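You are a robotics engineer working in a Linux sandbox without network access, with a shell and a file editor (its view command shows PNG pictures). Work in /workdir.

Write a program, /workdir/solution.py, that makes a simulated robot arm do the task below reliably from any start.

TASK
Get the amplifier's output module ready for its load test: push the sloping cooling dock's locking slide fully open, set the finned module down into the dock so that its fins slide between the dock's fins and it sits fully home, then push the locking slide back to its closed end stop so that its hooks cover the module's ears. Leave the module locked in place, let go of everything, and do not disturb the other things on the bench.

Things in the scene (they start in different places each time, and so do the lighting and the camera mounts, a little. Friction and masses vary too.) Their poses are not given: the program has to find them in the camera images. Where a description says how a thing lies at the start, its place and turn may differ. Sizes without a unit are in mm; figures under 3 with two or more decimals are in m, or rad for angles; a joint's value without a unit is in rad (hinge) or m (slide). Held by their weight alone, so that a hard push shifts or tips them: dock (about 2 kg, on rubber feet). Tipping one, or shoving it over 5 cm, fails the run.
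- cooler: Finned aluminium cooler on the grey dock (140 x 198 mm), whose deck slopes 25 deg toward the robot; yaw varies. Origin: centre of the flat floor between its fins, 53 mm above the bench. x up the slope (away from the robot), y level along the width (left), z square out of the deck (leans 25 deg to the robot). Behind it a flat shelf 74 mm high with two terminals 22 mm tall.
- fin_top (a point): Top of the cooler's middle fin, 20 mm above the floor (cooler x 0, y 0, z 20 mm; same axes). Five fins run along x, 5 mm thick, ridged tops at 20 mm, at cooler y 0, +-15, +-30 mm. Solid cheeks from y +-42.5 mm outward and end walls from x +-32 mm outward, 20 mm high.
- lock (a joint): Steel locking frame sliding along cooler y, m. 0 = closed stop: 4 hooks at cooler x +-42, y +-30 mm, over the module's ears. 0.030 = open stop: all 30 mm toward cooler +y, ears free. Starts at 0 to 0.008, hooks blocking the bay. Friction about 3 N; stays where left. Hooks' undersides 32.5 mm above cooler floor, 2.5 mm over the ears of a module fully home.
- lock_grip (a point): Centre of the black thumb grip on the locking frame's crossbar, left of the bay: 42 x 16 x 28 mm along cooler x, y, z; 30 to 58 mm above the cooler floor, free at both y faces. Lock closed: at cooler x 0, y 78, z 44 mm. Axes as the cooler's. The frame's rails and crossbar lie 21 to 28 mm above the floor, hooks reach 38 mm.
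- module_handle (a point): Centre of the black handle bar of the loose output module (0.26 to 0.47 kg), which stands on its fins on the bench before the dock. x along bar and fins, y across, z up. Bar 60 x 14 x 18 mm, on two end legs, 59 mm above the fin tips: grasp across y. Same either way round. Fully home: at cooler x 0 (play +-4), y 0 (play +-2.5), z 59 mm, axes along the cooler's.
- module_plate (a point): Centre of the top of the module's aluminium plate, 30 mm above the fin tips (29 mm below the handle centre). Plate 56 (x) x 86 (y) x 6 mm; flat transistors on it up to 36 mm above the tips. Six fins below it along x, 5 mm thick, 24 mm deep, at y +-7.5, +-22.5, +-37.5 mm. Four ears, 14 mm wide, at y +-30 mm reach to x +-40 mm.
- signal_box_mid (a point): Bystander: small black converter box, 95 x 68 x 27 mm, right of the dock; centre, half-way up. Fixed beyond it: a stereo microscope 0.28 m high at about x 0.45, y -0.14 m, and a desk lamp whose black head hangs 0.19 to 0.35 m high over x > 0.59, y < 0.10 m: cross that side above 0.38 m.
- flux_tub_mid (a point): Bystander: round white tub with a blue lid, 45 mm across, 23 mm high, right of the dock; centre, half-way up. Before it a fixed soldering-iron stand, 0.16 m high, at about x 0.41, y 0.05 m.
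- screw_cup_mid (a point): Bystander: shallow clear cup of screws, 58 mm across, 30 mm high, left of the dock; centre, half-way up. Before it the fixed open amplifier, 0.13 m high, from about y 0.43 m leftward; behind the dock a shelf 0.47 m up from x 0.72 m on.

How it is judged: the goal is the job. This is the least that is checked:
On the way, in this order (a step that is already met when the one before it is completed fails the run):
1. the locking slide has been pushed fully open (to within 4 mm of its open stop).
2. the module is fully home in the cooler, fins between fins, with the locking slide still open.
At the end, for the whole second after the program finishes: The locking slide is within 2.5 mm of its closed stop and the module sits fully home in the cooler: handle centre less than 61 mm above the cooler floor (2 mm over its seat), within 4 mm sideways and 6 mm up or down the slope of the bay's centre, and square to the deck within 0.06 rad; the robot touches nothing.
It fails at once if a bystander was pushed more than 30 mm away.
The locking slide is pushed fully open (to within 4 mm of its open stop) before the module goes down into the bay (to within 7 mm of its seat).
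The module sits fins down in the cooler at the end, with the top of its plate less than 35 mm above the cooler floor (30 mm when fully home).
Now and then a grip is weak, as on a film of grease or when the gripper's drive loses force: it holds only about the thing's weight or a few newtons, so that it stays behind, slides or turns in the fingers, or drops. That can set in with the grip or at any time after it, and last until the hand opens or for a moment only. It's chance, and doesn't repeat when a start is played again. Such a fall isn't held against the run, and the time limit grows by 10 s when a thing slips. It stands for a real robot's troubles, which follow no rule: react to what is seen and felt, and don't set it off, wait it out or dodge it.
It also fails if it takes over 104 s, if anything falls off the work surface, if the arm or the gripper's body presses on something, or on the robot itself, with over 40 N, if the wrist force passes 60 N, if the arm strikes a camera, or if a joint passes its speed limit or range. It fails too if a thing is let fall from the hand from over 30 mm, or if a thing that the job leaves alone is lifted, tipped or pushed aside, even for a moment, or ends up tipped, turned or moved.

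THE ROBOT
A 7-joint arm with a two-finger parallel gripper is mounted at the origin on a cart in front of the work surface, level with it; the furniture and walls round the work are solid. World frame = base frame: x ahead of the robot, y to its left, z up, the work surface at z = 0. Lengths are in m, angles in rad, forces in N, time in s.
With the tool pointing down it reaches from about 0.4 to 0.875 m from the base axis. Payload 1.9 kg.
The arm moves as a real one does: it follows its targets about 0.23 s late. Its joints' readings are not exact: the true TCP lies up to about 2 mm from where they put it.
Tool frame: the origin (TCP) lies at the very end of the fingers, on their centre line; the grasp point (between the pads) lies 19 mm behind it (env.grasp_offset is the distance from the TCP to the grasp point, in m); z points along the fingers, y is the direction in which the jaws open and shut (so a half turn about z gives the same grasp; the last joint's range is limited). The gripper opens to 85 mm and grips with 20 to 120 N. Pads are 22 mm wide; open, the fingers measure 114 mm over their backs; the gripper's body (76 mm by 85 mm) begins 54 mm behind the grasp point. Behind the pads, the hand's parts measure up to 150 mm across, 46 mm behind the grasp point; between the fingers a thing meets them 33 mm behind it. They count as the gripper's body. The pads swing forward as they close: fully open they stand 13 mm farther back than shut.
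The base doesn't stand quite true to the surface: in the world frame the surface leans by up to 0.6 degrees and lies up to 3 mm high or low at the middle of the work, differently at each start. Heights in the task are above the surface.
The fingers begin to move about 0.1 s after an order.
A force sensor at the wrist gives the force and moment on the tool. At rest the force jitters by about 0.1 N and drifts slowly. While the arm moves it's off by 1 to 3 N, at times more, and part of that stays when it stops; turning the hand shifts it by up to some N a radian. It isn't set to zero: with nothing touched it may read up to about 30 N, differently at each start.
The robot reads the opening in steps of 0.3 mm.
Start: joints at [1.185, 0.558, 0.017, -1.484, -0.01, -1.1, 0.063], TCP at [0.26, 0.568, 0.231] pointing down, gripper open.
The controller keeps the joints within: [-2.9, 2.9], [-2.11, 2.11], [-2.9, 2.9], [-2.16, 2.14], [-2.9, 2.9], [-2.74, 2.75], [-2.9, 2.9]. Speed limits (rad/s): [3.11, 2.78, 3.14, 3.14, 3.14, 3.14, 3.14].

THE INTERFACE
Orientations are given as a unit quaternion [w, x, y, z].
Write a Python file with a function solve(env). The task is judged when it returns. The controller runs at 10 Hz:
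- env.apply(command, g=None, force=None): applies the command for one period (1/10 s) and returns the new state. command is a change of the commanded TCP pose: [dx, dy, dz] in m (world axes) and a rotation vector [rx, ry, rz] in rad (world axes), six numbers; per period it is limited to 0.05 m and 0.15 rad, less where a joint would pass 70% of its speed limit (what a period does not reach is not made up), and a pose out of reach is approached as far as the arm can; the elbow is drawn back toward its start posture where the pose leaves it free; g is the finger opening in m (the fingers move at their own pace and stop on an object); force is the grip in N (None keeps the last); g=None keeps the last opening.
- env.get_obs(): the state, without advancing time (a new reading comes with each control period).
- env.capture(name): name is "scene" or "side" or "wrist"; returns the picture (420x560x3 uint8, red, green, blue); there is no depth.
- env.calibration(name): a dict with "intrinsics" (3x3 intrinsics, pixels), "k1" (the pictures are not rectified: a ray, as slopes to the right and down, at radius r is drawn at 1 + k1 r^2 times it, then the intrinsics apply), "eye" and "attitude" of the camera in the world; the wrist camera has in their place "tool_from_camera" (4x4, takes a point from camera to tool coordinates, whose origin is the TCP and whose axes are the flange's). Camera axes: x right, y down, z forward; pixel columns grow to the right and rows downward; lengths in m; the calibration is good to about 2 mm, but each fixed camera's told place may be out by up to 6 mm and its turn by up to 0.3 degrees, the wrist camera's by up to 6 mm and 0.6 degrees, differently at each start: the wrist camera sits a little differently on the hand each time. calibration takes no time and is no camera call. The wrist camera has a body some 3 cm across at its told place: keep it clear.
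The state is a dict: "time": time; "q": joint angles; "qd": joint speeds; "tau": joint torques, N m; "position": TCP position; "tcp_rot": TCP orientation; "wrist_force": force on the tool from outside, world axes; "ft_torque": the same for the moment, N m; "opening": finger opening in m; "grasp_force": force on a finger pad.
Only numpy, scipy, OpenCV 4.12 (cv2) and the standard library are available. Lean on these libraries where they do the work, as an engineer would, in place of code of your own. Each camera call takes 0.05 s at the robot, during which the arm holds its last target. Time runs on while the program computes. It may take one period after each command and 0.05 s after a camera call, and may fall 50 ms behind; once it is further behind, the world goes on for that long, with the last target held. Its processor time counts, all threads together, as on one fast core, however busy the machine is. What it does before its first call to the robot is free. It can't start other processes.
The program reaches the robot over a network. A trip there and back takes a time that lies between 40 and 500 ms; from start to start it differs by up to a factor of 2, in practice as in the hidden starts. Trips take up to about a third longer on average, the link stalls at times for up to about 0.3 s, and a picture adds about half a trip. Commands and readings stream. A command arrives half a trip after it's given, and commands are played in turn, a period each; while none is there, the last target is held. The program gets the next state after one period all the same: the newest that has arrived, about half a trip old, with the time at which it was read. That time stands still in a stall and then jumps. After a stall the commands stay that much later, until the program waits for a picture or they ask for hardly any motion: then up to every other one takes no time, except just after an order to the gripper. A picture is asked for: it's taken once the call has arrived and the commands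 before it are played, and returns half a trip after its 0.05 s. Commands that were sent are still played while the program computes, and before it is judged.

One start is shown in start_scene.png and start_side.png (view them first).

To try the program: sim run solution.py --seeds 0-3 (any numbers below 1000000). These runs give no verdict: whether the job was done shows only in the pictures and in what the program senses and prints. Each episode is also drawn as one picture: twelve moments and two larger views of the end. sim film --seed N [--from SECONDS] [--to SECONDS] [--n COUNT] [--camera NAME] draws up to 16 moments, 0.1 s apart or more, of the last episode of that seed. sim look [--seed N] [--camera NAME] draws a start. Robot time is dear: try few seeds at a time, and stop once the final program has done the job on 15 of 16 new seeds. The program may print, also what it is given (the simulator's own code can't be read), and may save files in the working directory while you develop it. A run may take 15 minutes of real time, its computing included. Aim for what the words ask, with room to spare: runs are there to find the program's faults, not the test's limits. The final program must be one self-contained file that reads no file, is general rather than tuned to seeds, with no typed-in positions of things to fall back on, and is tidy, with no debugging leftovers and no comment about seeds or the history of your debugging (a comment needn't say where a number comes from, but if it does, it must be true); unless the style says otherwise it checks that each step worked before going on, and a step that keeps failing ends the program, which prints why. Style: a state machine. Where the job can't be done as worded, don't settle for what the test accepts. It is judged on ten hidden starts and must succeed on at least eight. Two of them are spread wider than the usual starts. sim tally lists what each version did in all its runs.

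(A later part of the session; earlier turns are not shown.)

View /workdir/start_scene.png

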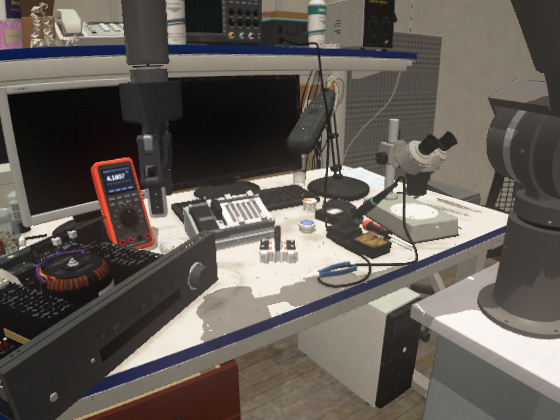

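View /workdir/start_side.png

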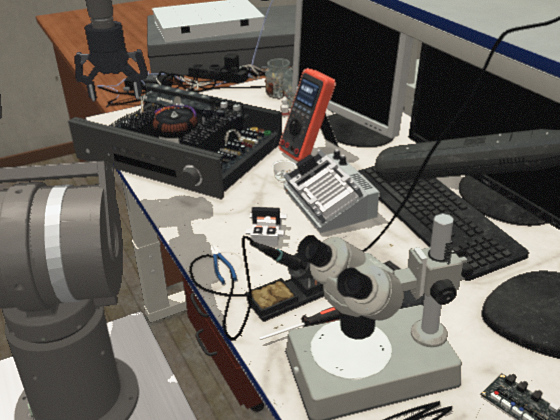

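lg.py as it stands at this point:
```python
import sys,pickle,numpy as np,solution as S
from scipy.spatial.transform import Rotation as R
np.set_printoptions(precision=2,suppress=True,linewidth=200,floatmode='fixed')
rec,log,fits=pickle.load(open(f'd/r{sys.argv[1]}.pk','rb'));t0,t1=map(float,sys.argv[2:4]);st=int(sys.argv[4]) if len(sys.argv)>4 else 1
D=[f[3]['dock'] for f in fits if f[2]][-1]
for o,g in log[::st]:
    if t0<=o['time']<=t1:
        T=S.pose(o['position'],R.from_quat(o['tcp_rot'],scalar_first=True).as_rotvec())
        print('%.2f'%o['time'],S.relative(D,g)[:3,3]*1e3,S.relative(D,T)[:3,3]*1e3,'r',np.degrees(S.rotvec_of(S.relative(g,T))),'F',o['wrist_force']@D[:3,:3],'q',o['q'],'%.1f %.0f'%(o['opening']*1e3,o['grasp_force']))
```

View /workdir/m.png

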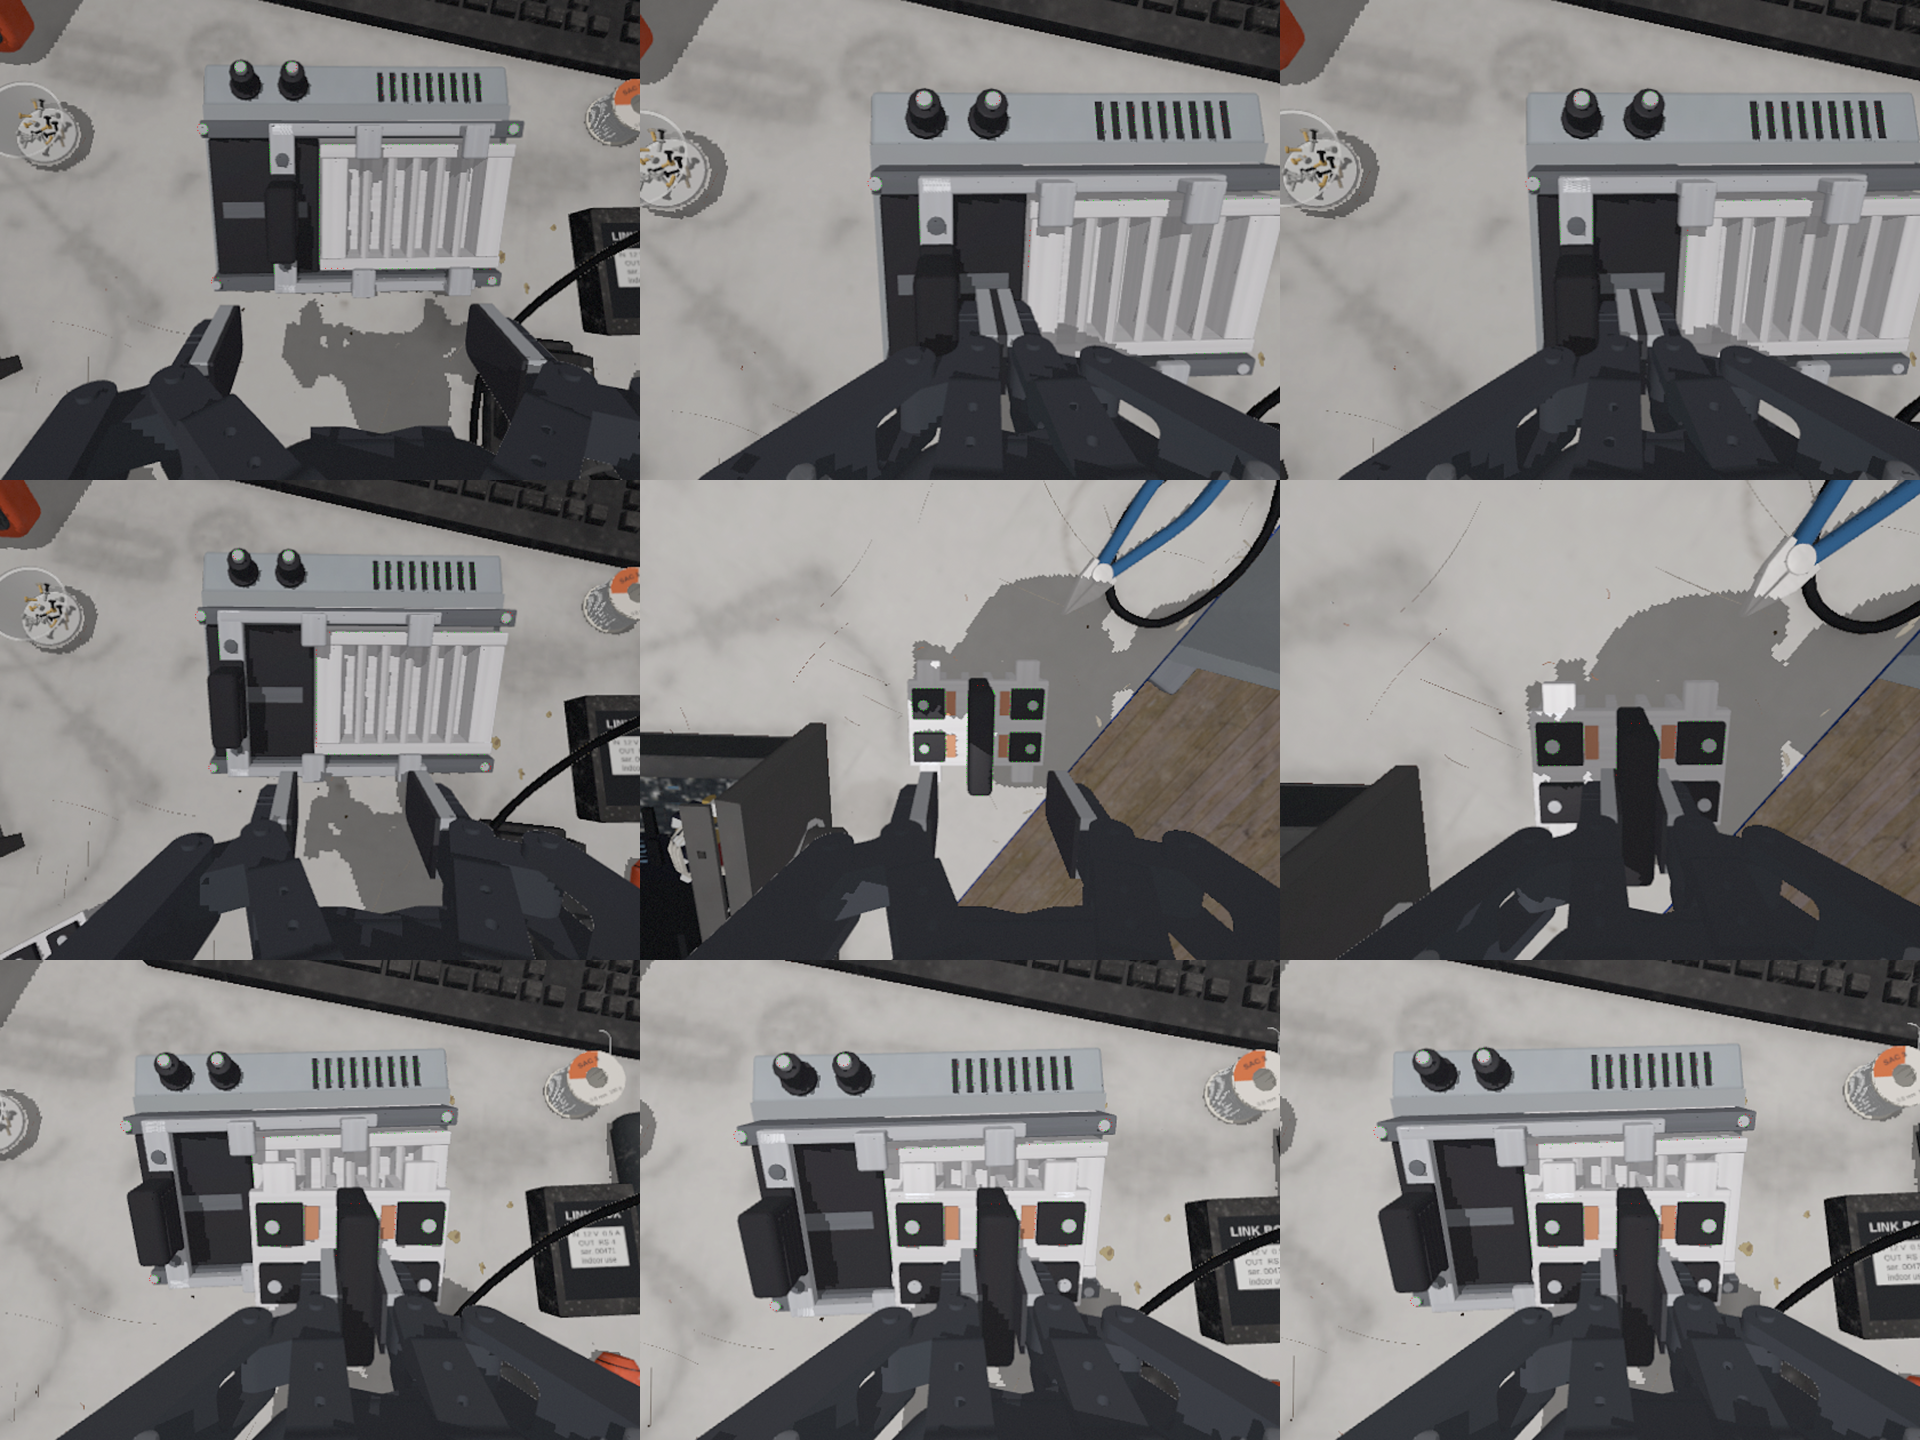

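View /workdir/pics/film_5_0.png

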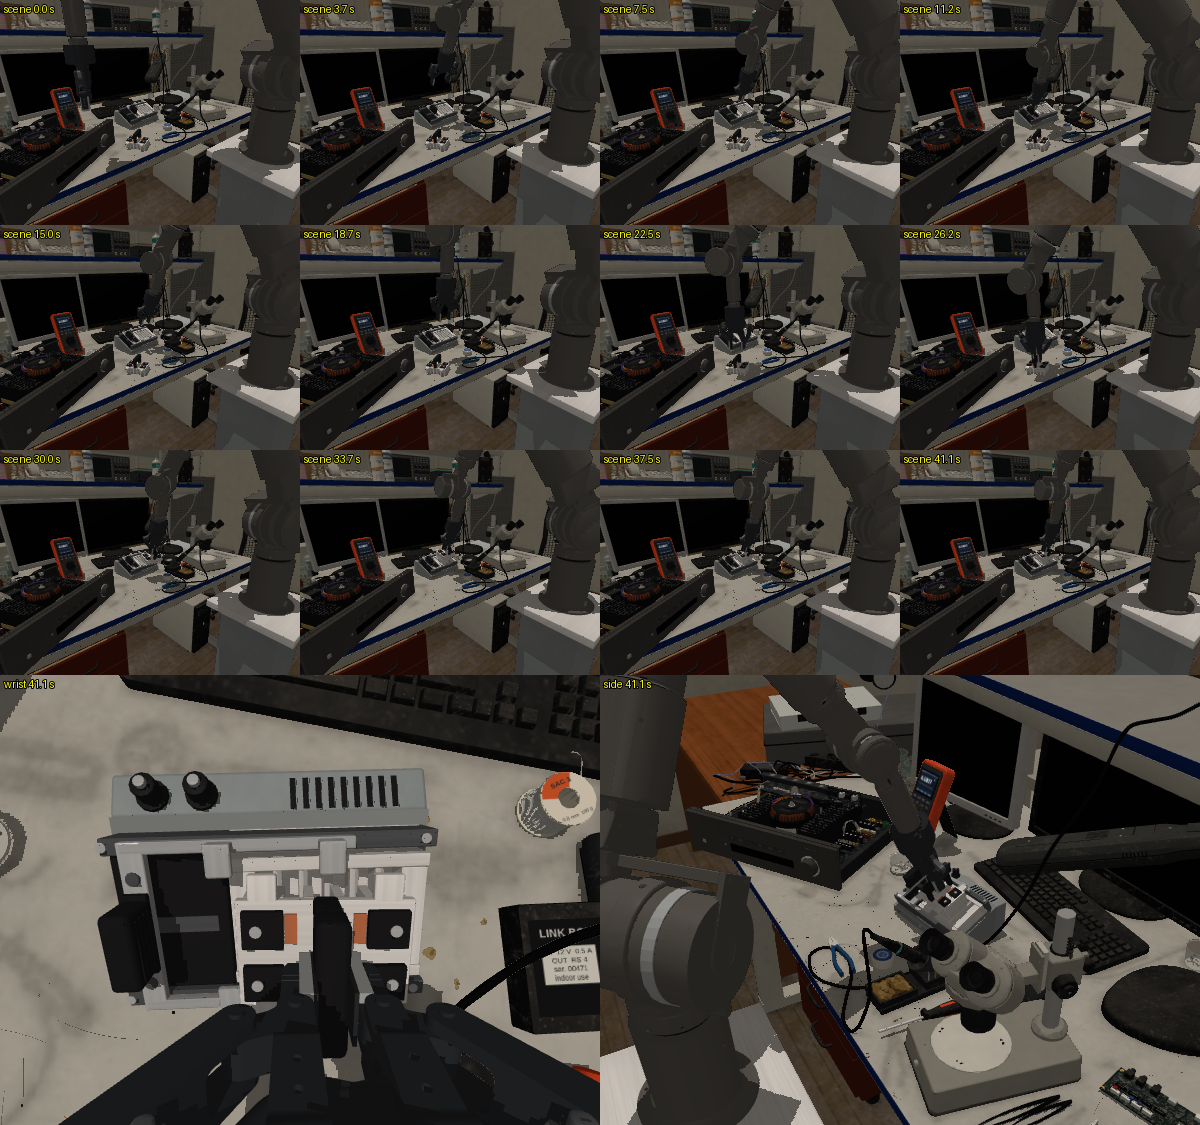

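```bash
cd /workdir; python3 lg.py 258187 21.5 27 | cut -c1-130,170-; cat > zo.py <<'E'
import sys,pickle,numpy as np,solution as S,cv2
rec,log,fits=pickle.load(open(f'd/r{sys.argv[1]}.pk','rb'))
c=lambda i,x,y,w,h,s:cv2.resize((255*(rec[i][0][y:y+h,x:x+w,::-1]/255.)**.7).astype('u1'),None,fx=s,fy=s,interpolation=cv2.INTER_CUBIC)
cv2.imwrite('m.png',np.vstack([c(1,165,45,300,220,5),c(9,70,50,375,200,4)]))
E
python3 zo.py 258187
```

View /workdir/m.png

```text
21.92 [-156.53  216.41  137.80] [-154.79  216.55  140.92] r [ 0.01  0.09 -0.02] F [  1.51  -4.98 -10.29] q [ 1.08  0.58 -0.30 -1.8
22.02 [-159.23  216.81  132.02] [-154.79  216.48  140.87] r [ 0.03  0.11 -0.07] F [  1.49  -4.99 -10.46] q [ 1.08  0.58 -0.30 -1.8
22.11 [-162.75  217.34  124.50] [-154.82  216.49  140.75] r [ 0.06  0.12 -0.14] F [  1.50  -5.07 -10.40] q [ 1.08  0.58 -0.30 -1.8
22.22 [-166.27  217.86  116.99] [-154.96  216.85  139.96] r [ 0.18  0.10 -0.21] F [  1.45  -5.12 -10.40] q [ 1.08  0.58 -0.29 -1.8
22.31 [-168.97  218.27  111.20] [-155.25  217.68  138.46] r [ 0.38  0.00 -0.25] F [  1.74  -5.03 -10.02] q [ 1.07  0.58 -0.29 -1.8
22.42 [-170.05  218.43  108.89] [-157.32  218.29  133.42] r [ 0.44 -0.03 -0.22] F [  1.35  -5.06 -10.21] q [ 1.07  0.59 -0.28 -1.8
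22.51 [-170.55  218.45  107.80] [-160.80  218.15  126.57] r [ 0.27  0.05 -0.20] F [  1.45  -5.10 -10.13] q [ 1.06  0.60 -0.27 -1.9
22.61 [-171.89  218.50  104.88] [-164.70  217.90  119.11] r [ 0.06  0.15 -0.17] F [  0.75  -5.32 -10.03] q [ 1.06  0.61 -0.26 -1.9
22.72 [-173.84  218.57  100.65] [-167.67  217.93  113.46] r [-0.06  0.17 -0.10] F [  1.33  -5.41 -10.77] q [ 1.05  0.62 -0.25 -1.9
22.82 [-176.14  218.66   95.63] [-169.06  218.36  110.64] r [-0.04  0.12 -0.01] F [  1.60  -4.85 -10.64] q [ 1.05  0.63 -0.25 -1.9
22.91 [-178.57  218.75   90.35] [-169.95  218.89  108.60] r [0.02 0.05 0.06] F [ 1.52 -5.03 -9.92] q [ 1.04  0.63 -0.24 -1.91  0.2
23.01 [-180.87  218.83   85.33] [-171.30  219.19  105.56] r [0.06 0.02 0.07] F [ 1.13 -5.10 -9.92] q [ 1.04  0.63 -0.24 -1.91  0.2
23.11 [-182.81  218.91   81.10] [-173.11  219.09  101.36] r [0.05 0.07 0.02] F [  1.22  -5.23 -10.09] q [ 1.04  0.64 -0.23 -1.92  
23.22 [-184.16  218.96   78.18] [-175.65  219.04   96.05] r [0.01 0.09 0.01] F [  1.29  -5.04 -10.11] q [ 1.03  0.65 -0.22 -1.92  
23.31 [-184.66  218.98   77.09] [-177.82  218.99   91.41] r [-0.01  0.10  0.02] F [  1.21  -5.05 -10.37] q [ 1.03  0.66 -0.22 -1.9
23.41 [-184.66  218.98   77.09] [-180.03  218.96   86.67] r [-0.03  0.12  0.02] F [  1.40  -5.29 -10.39] q [ 1.02  0.67 -0.21 -1.9
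23.51 [-184.66  218.98   77.09] [-181.90  218.98   82.76] r [-0.04  0.12  0.02] F [  1.29  -4.81 -10.52] q [ 1.02  0.67 -0.21 -1.9
23.62 [-184.66  218.98   77.09] [-183.33  219.11   79.98] r [-0.05  0.09  0.02] F [  1.25  -5.51 -10.73] q [ 1.02  0.68 -0.20 -1.9
23.71 [-184.66  218.98   77.09] [-183.70  219.07   78.80] r [-0.03  0.11 -0.01] F [  1.14  -5.54 -10.22] q [ 1.01  0.68 -0.20 -1.9
23.81 [-184.66  218.98   77.09] [-183.81  219.18   78.32] r [-0.01  0.10 -0.01] F [  1.35  -5.40 -10.38] q [ 1.01  0.68 -0.20 -1.9
23.91 [-184.66  218.98   77.09] [-183.95  219.21   78.04] r [-0.00  0.10 -0.01] F [  1.37  -5.50 -10.43] q [ 1.01  0.68 -0.20 -1.9
24.01 [-184.66  218.98   77.09] [-184.13  219.17   77.81] r [-0.02  0.11 -0.01] F [  1.15  -5.38 -10.36] q [ 1.01  0.68 -0.19 -1.9
24.12 [-184.66  218.98   77.09] [-184.32  219.08   77.58] r [-0.04  0.12 -0.00] F [  1.38  -5.29 -10.51] q [ 1.01  0.68 -0.19 -1.9
24.22 [-184.66  218.98   77.09] [-184.48  218.99   77.39] r [-0.07  0.13 -0.00] F [  1.54  -5.37 -10.43] q [ 1.01  0.68 -0.19 -1.9
24.30 [-184.66  218.98   77.09] [-184.62  218.91   77.23] r [-0.09  0.14 -0.00] F [  1.47  -5.50 -10.57] q [ 1.01  0.68 -0.19 -1.9
24.42 [-184.66  218.98   77.09] [-184.82  218.81   77.02] r [-0.12  0.15  0.00] F [  1.44  -5.52 -10.45] q [ 1.01  0.68 -0.19 -1.9
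24.52 [-184.66  218.98   77.09] [-184.75  218.81   76.83] r [-0.11  0.16 -0.01] F [ 5.70 -9.46 21.71] q [ 1.00  0.68 -0.19 -1.94  
24.62 [-184.66  218.98   77.09] [-184.46  218.94   76.91] r [-0.08  0.16  0.00] F [ 3.21 -6.92  1.79] q [ 1.00  0.68 -0.18 -1.94  
24.71 [-184.66  218.98   77.09] [-184.37  218.99   76.86] r [-0.09  0.16 -0.00] F [ 2.68 -7.83  4.64] q [ 1.00  0.68 -0.18 -1.94  
24.81 [-184.66  218.98   77.09] [-184.35  219.00   76.85] r [-0.09  0.17 -0.01] F [ 5.40 -5.19  2.15] q [ 1.00  0.68 -0.18 -1.94  
24.91 [-184.66  218.98   77.09] [-184.35  219.00   76.85] r [-0.09  0.17 -0.01] F [ 5.58 -4.89  1.88] q [ 1.00  0.68 -0.18 -1.94  
25.01 [-183.57  218.94   79.45] [-184.35  219.00   76.85] r [-0.09  0.17 -0.01] F [ 5.47 -4.89  1.41] q [ 1.00  0.68 -0.18 -1.94  
25.12 [-180.98  218.84   85.08] [-184.35  219.00   76.85] r [-0.09  0.17 -0.01] F [ 5.49 -5.04  1.42] q [ 1.00  0.68 -0.18 -1.94  
25.22 [-177.90  218.72   91.81] [-184.35  219.00   76.87] r [-0.09  0.17 -0.01] F [ 4.00 -4.67 -5.01] q [ 1.00  0.68 -0.18 -1.94  
25.32 [-175.31  218.62   97.44] [-184.32  218.92   77.31] r [-0.07  0.17  0.01] F [ -0.59  -5.20 -13.68] q [ 1.00  0.67 -0.18 -1.9
25.42 [-184.32  218.92   77.31] [-183.13  218.76   80.16] r [ 0.02 -0.02  0.00] F [ -0.11  -4.92 -13.97] q [ 1.00  0.67 -0.18 -1.9
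25.51 [-184.32  218.92   77.31] [-182.09  218.12   85.30] r [-0.12 -0.07  0.02] F [ -0.06  -5.59 -13.69] q [ 1.00  0.66 -0.18 -1.9
25.62 [-184.32  218.92   77.31] [-180.06  217.92   91.03] r [-0.09 -0.16  0.03] F [  0.13  -5.65 -12.52] q [ 1.00  0.65 -0.18 -1.9
25.70 [-184.32  218.92   77.31] [-179.87  217.96   90.80] r [-0.05 -0.14  0.04] F [ -0.26  -5.69 -11.77] q [ 1.00  0.65 -0.18 -1.9
25.81 [-184.32  218.92   77.31] [-180.14  218.38   85.46] r [0.16 0.02 0.07] F [  0.02  -5.22 -13.38] q [ 1.00  0.66 -0.18 -1.94  
25.91 [-184.32  218.92   77.31] [-182.19  218.52   81.32] r [0.03 0.14 0.04] F [  0.05  -5.37 -13.74] q [ 1.00  0.67 -0.17 -1.94  
26.02 [-184.32  218.92   77.31] [-183.59  219.85   79.44] r [-0.00  0.09 -0.04] F [ -0.56  -4.77 -13.16] q [ 1.00  0.67 -0.17 -1.9
26.11 [-184.32  218.92   77.31] [-183.10  219.97   78.86] r [ 0.06  0.10 -0.08] F [  0.31  -5.38 -13.19] q [ 1.00  0.67 -0.17 -1.9
26.21 [-184.32  218.92   77.31] [-182.70  220.01   78.54] r [ 0.10  0.09 -0.04] F [ -0.07  -5.44 -13.43] q [ 0.99  0.67 -0.17 -1.9
26.32 [-184.32  218.92   77.31] [-182.47  220.13   78.29] r [ 0.12  0.07 -0.02] F [ -0.16  -5.41 -13.51] q [ 0.99  0.67 -0.17 -1.9
26.41 [-184.32  218.92   77.31] [-182.35  220.24   78.13] r [ 0.13  0.07 -0.01] F [ -0.18  -5.41 -13.47] q [ 0.99  0.67 -0.16 -1.9
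26.52 [-184.32  218.92   77.31] [-182.24  220.37   77.98] r [ 0.14  0.06 -0.01] F [ -0.23  -5.28 -13.38] q [ 0.99  0.67 -0.16 -1.9
26.61 [-184.32  218.92   77.31] [-183.22  219.58   77.90] r [ 0.04  0.09 -0.00] F [ -0.32  -5.49 -13.29] q [ 0.99  0.67 -0.16 -1.9
26.72 [-184.32  218.92   77.31] [-183.82  219.12   77.82] r [-0.04  0.11  0.00] F [ -0.29  -5.37 -13.55] q [ 0.99  0.67 -0.16 -1.9
26.82 [-184.32  218.92   77.31] [-184.03  219.00   77.74] r [-0.07  0.12  0.00] F [ -0.21  -5.44 -13.49] q [ 0.99  0.67 -0.16 -1.9
26.91 [-184.32  218.92   77.31] [-184.02  219.04   77.58] r [-0.05  0.12  0.00] F [ -0.21  -5.26 -13.61] q [ 0.99  0.67 -0.16 -1.9
```

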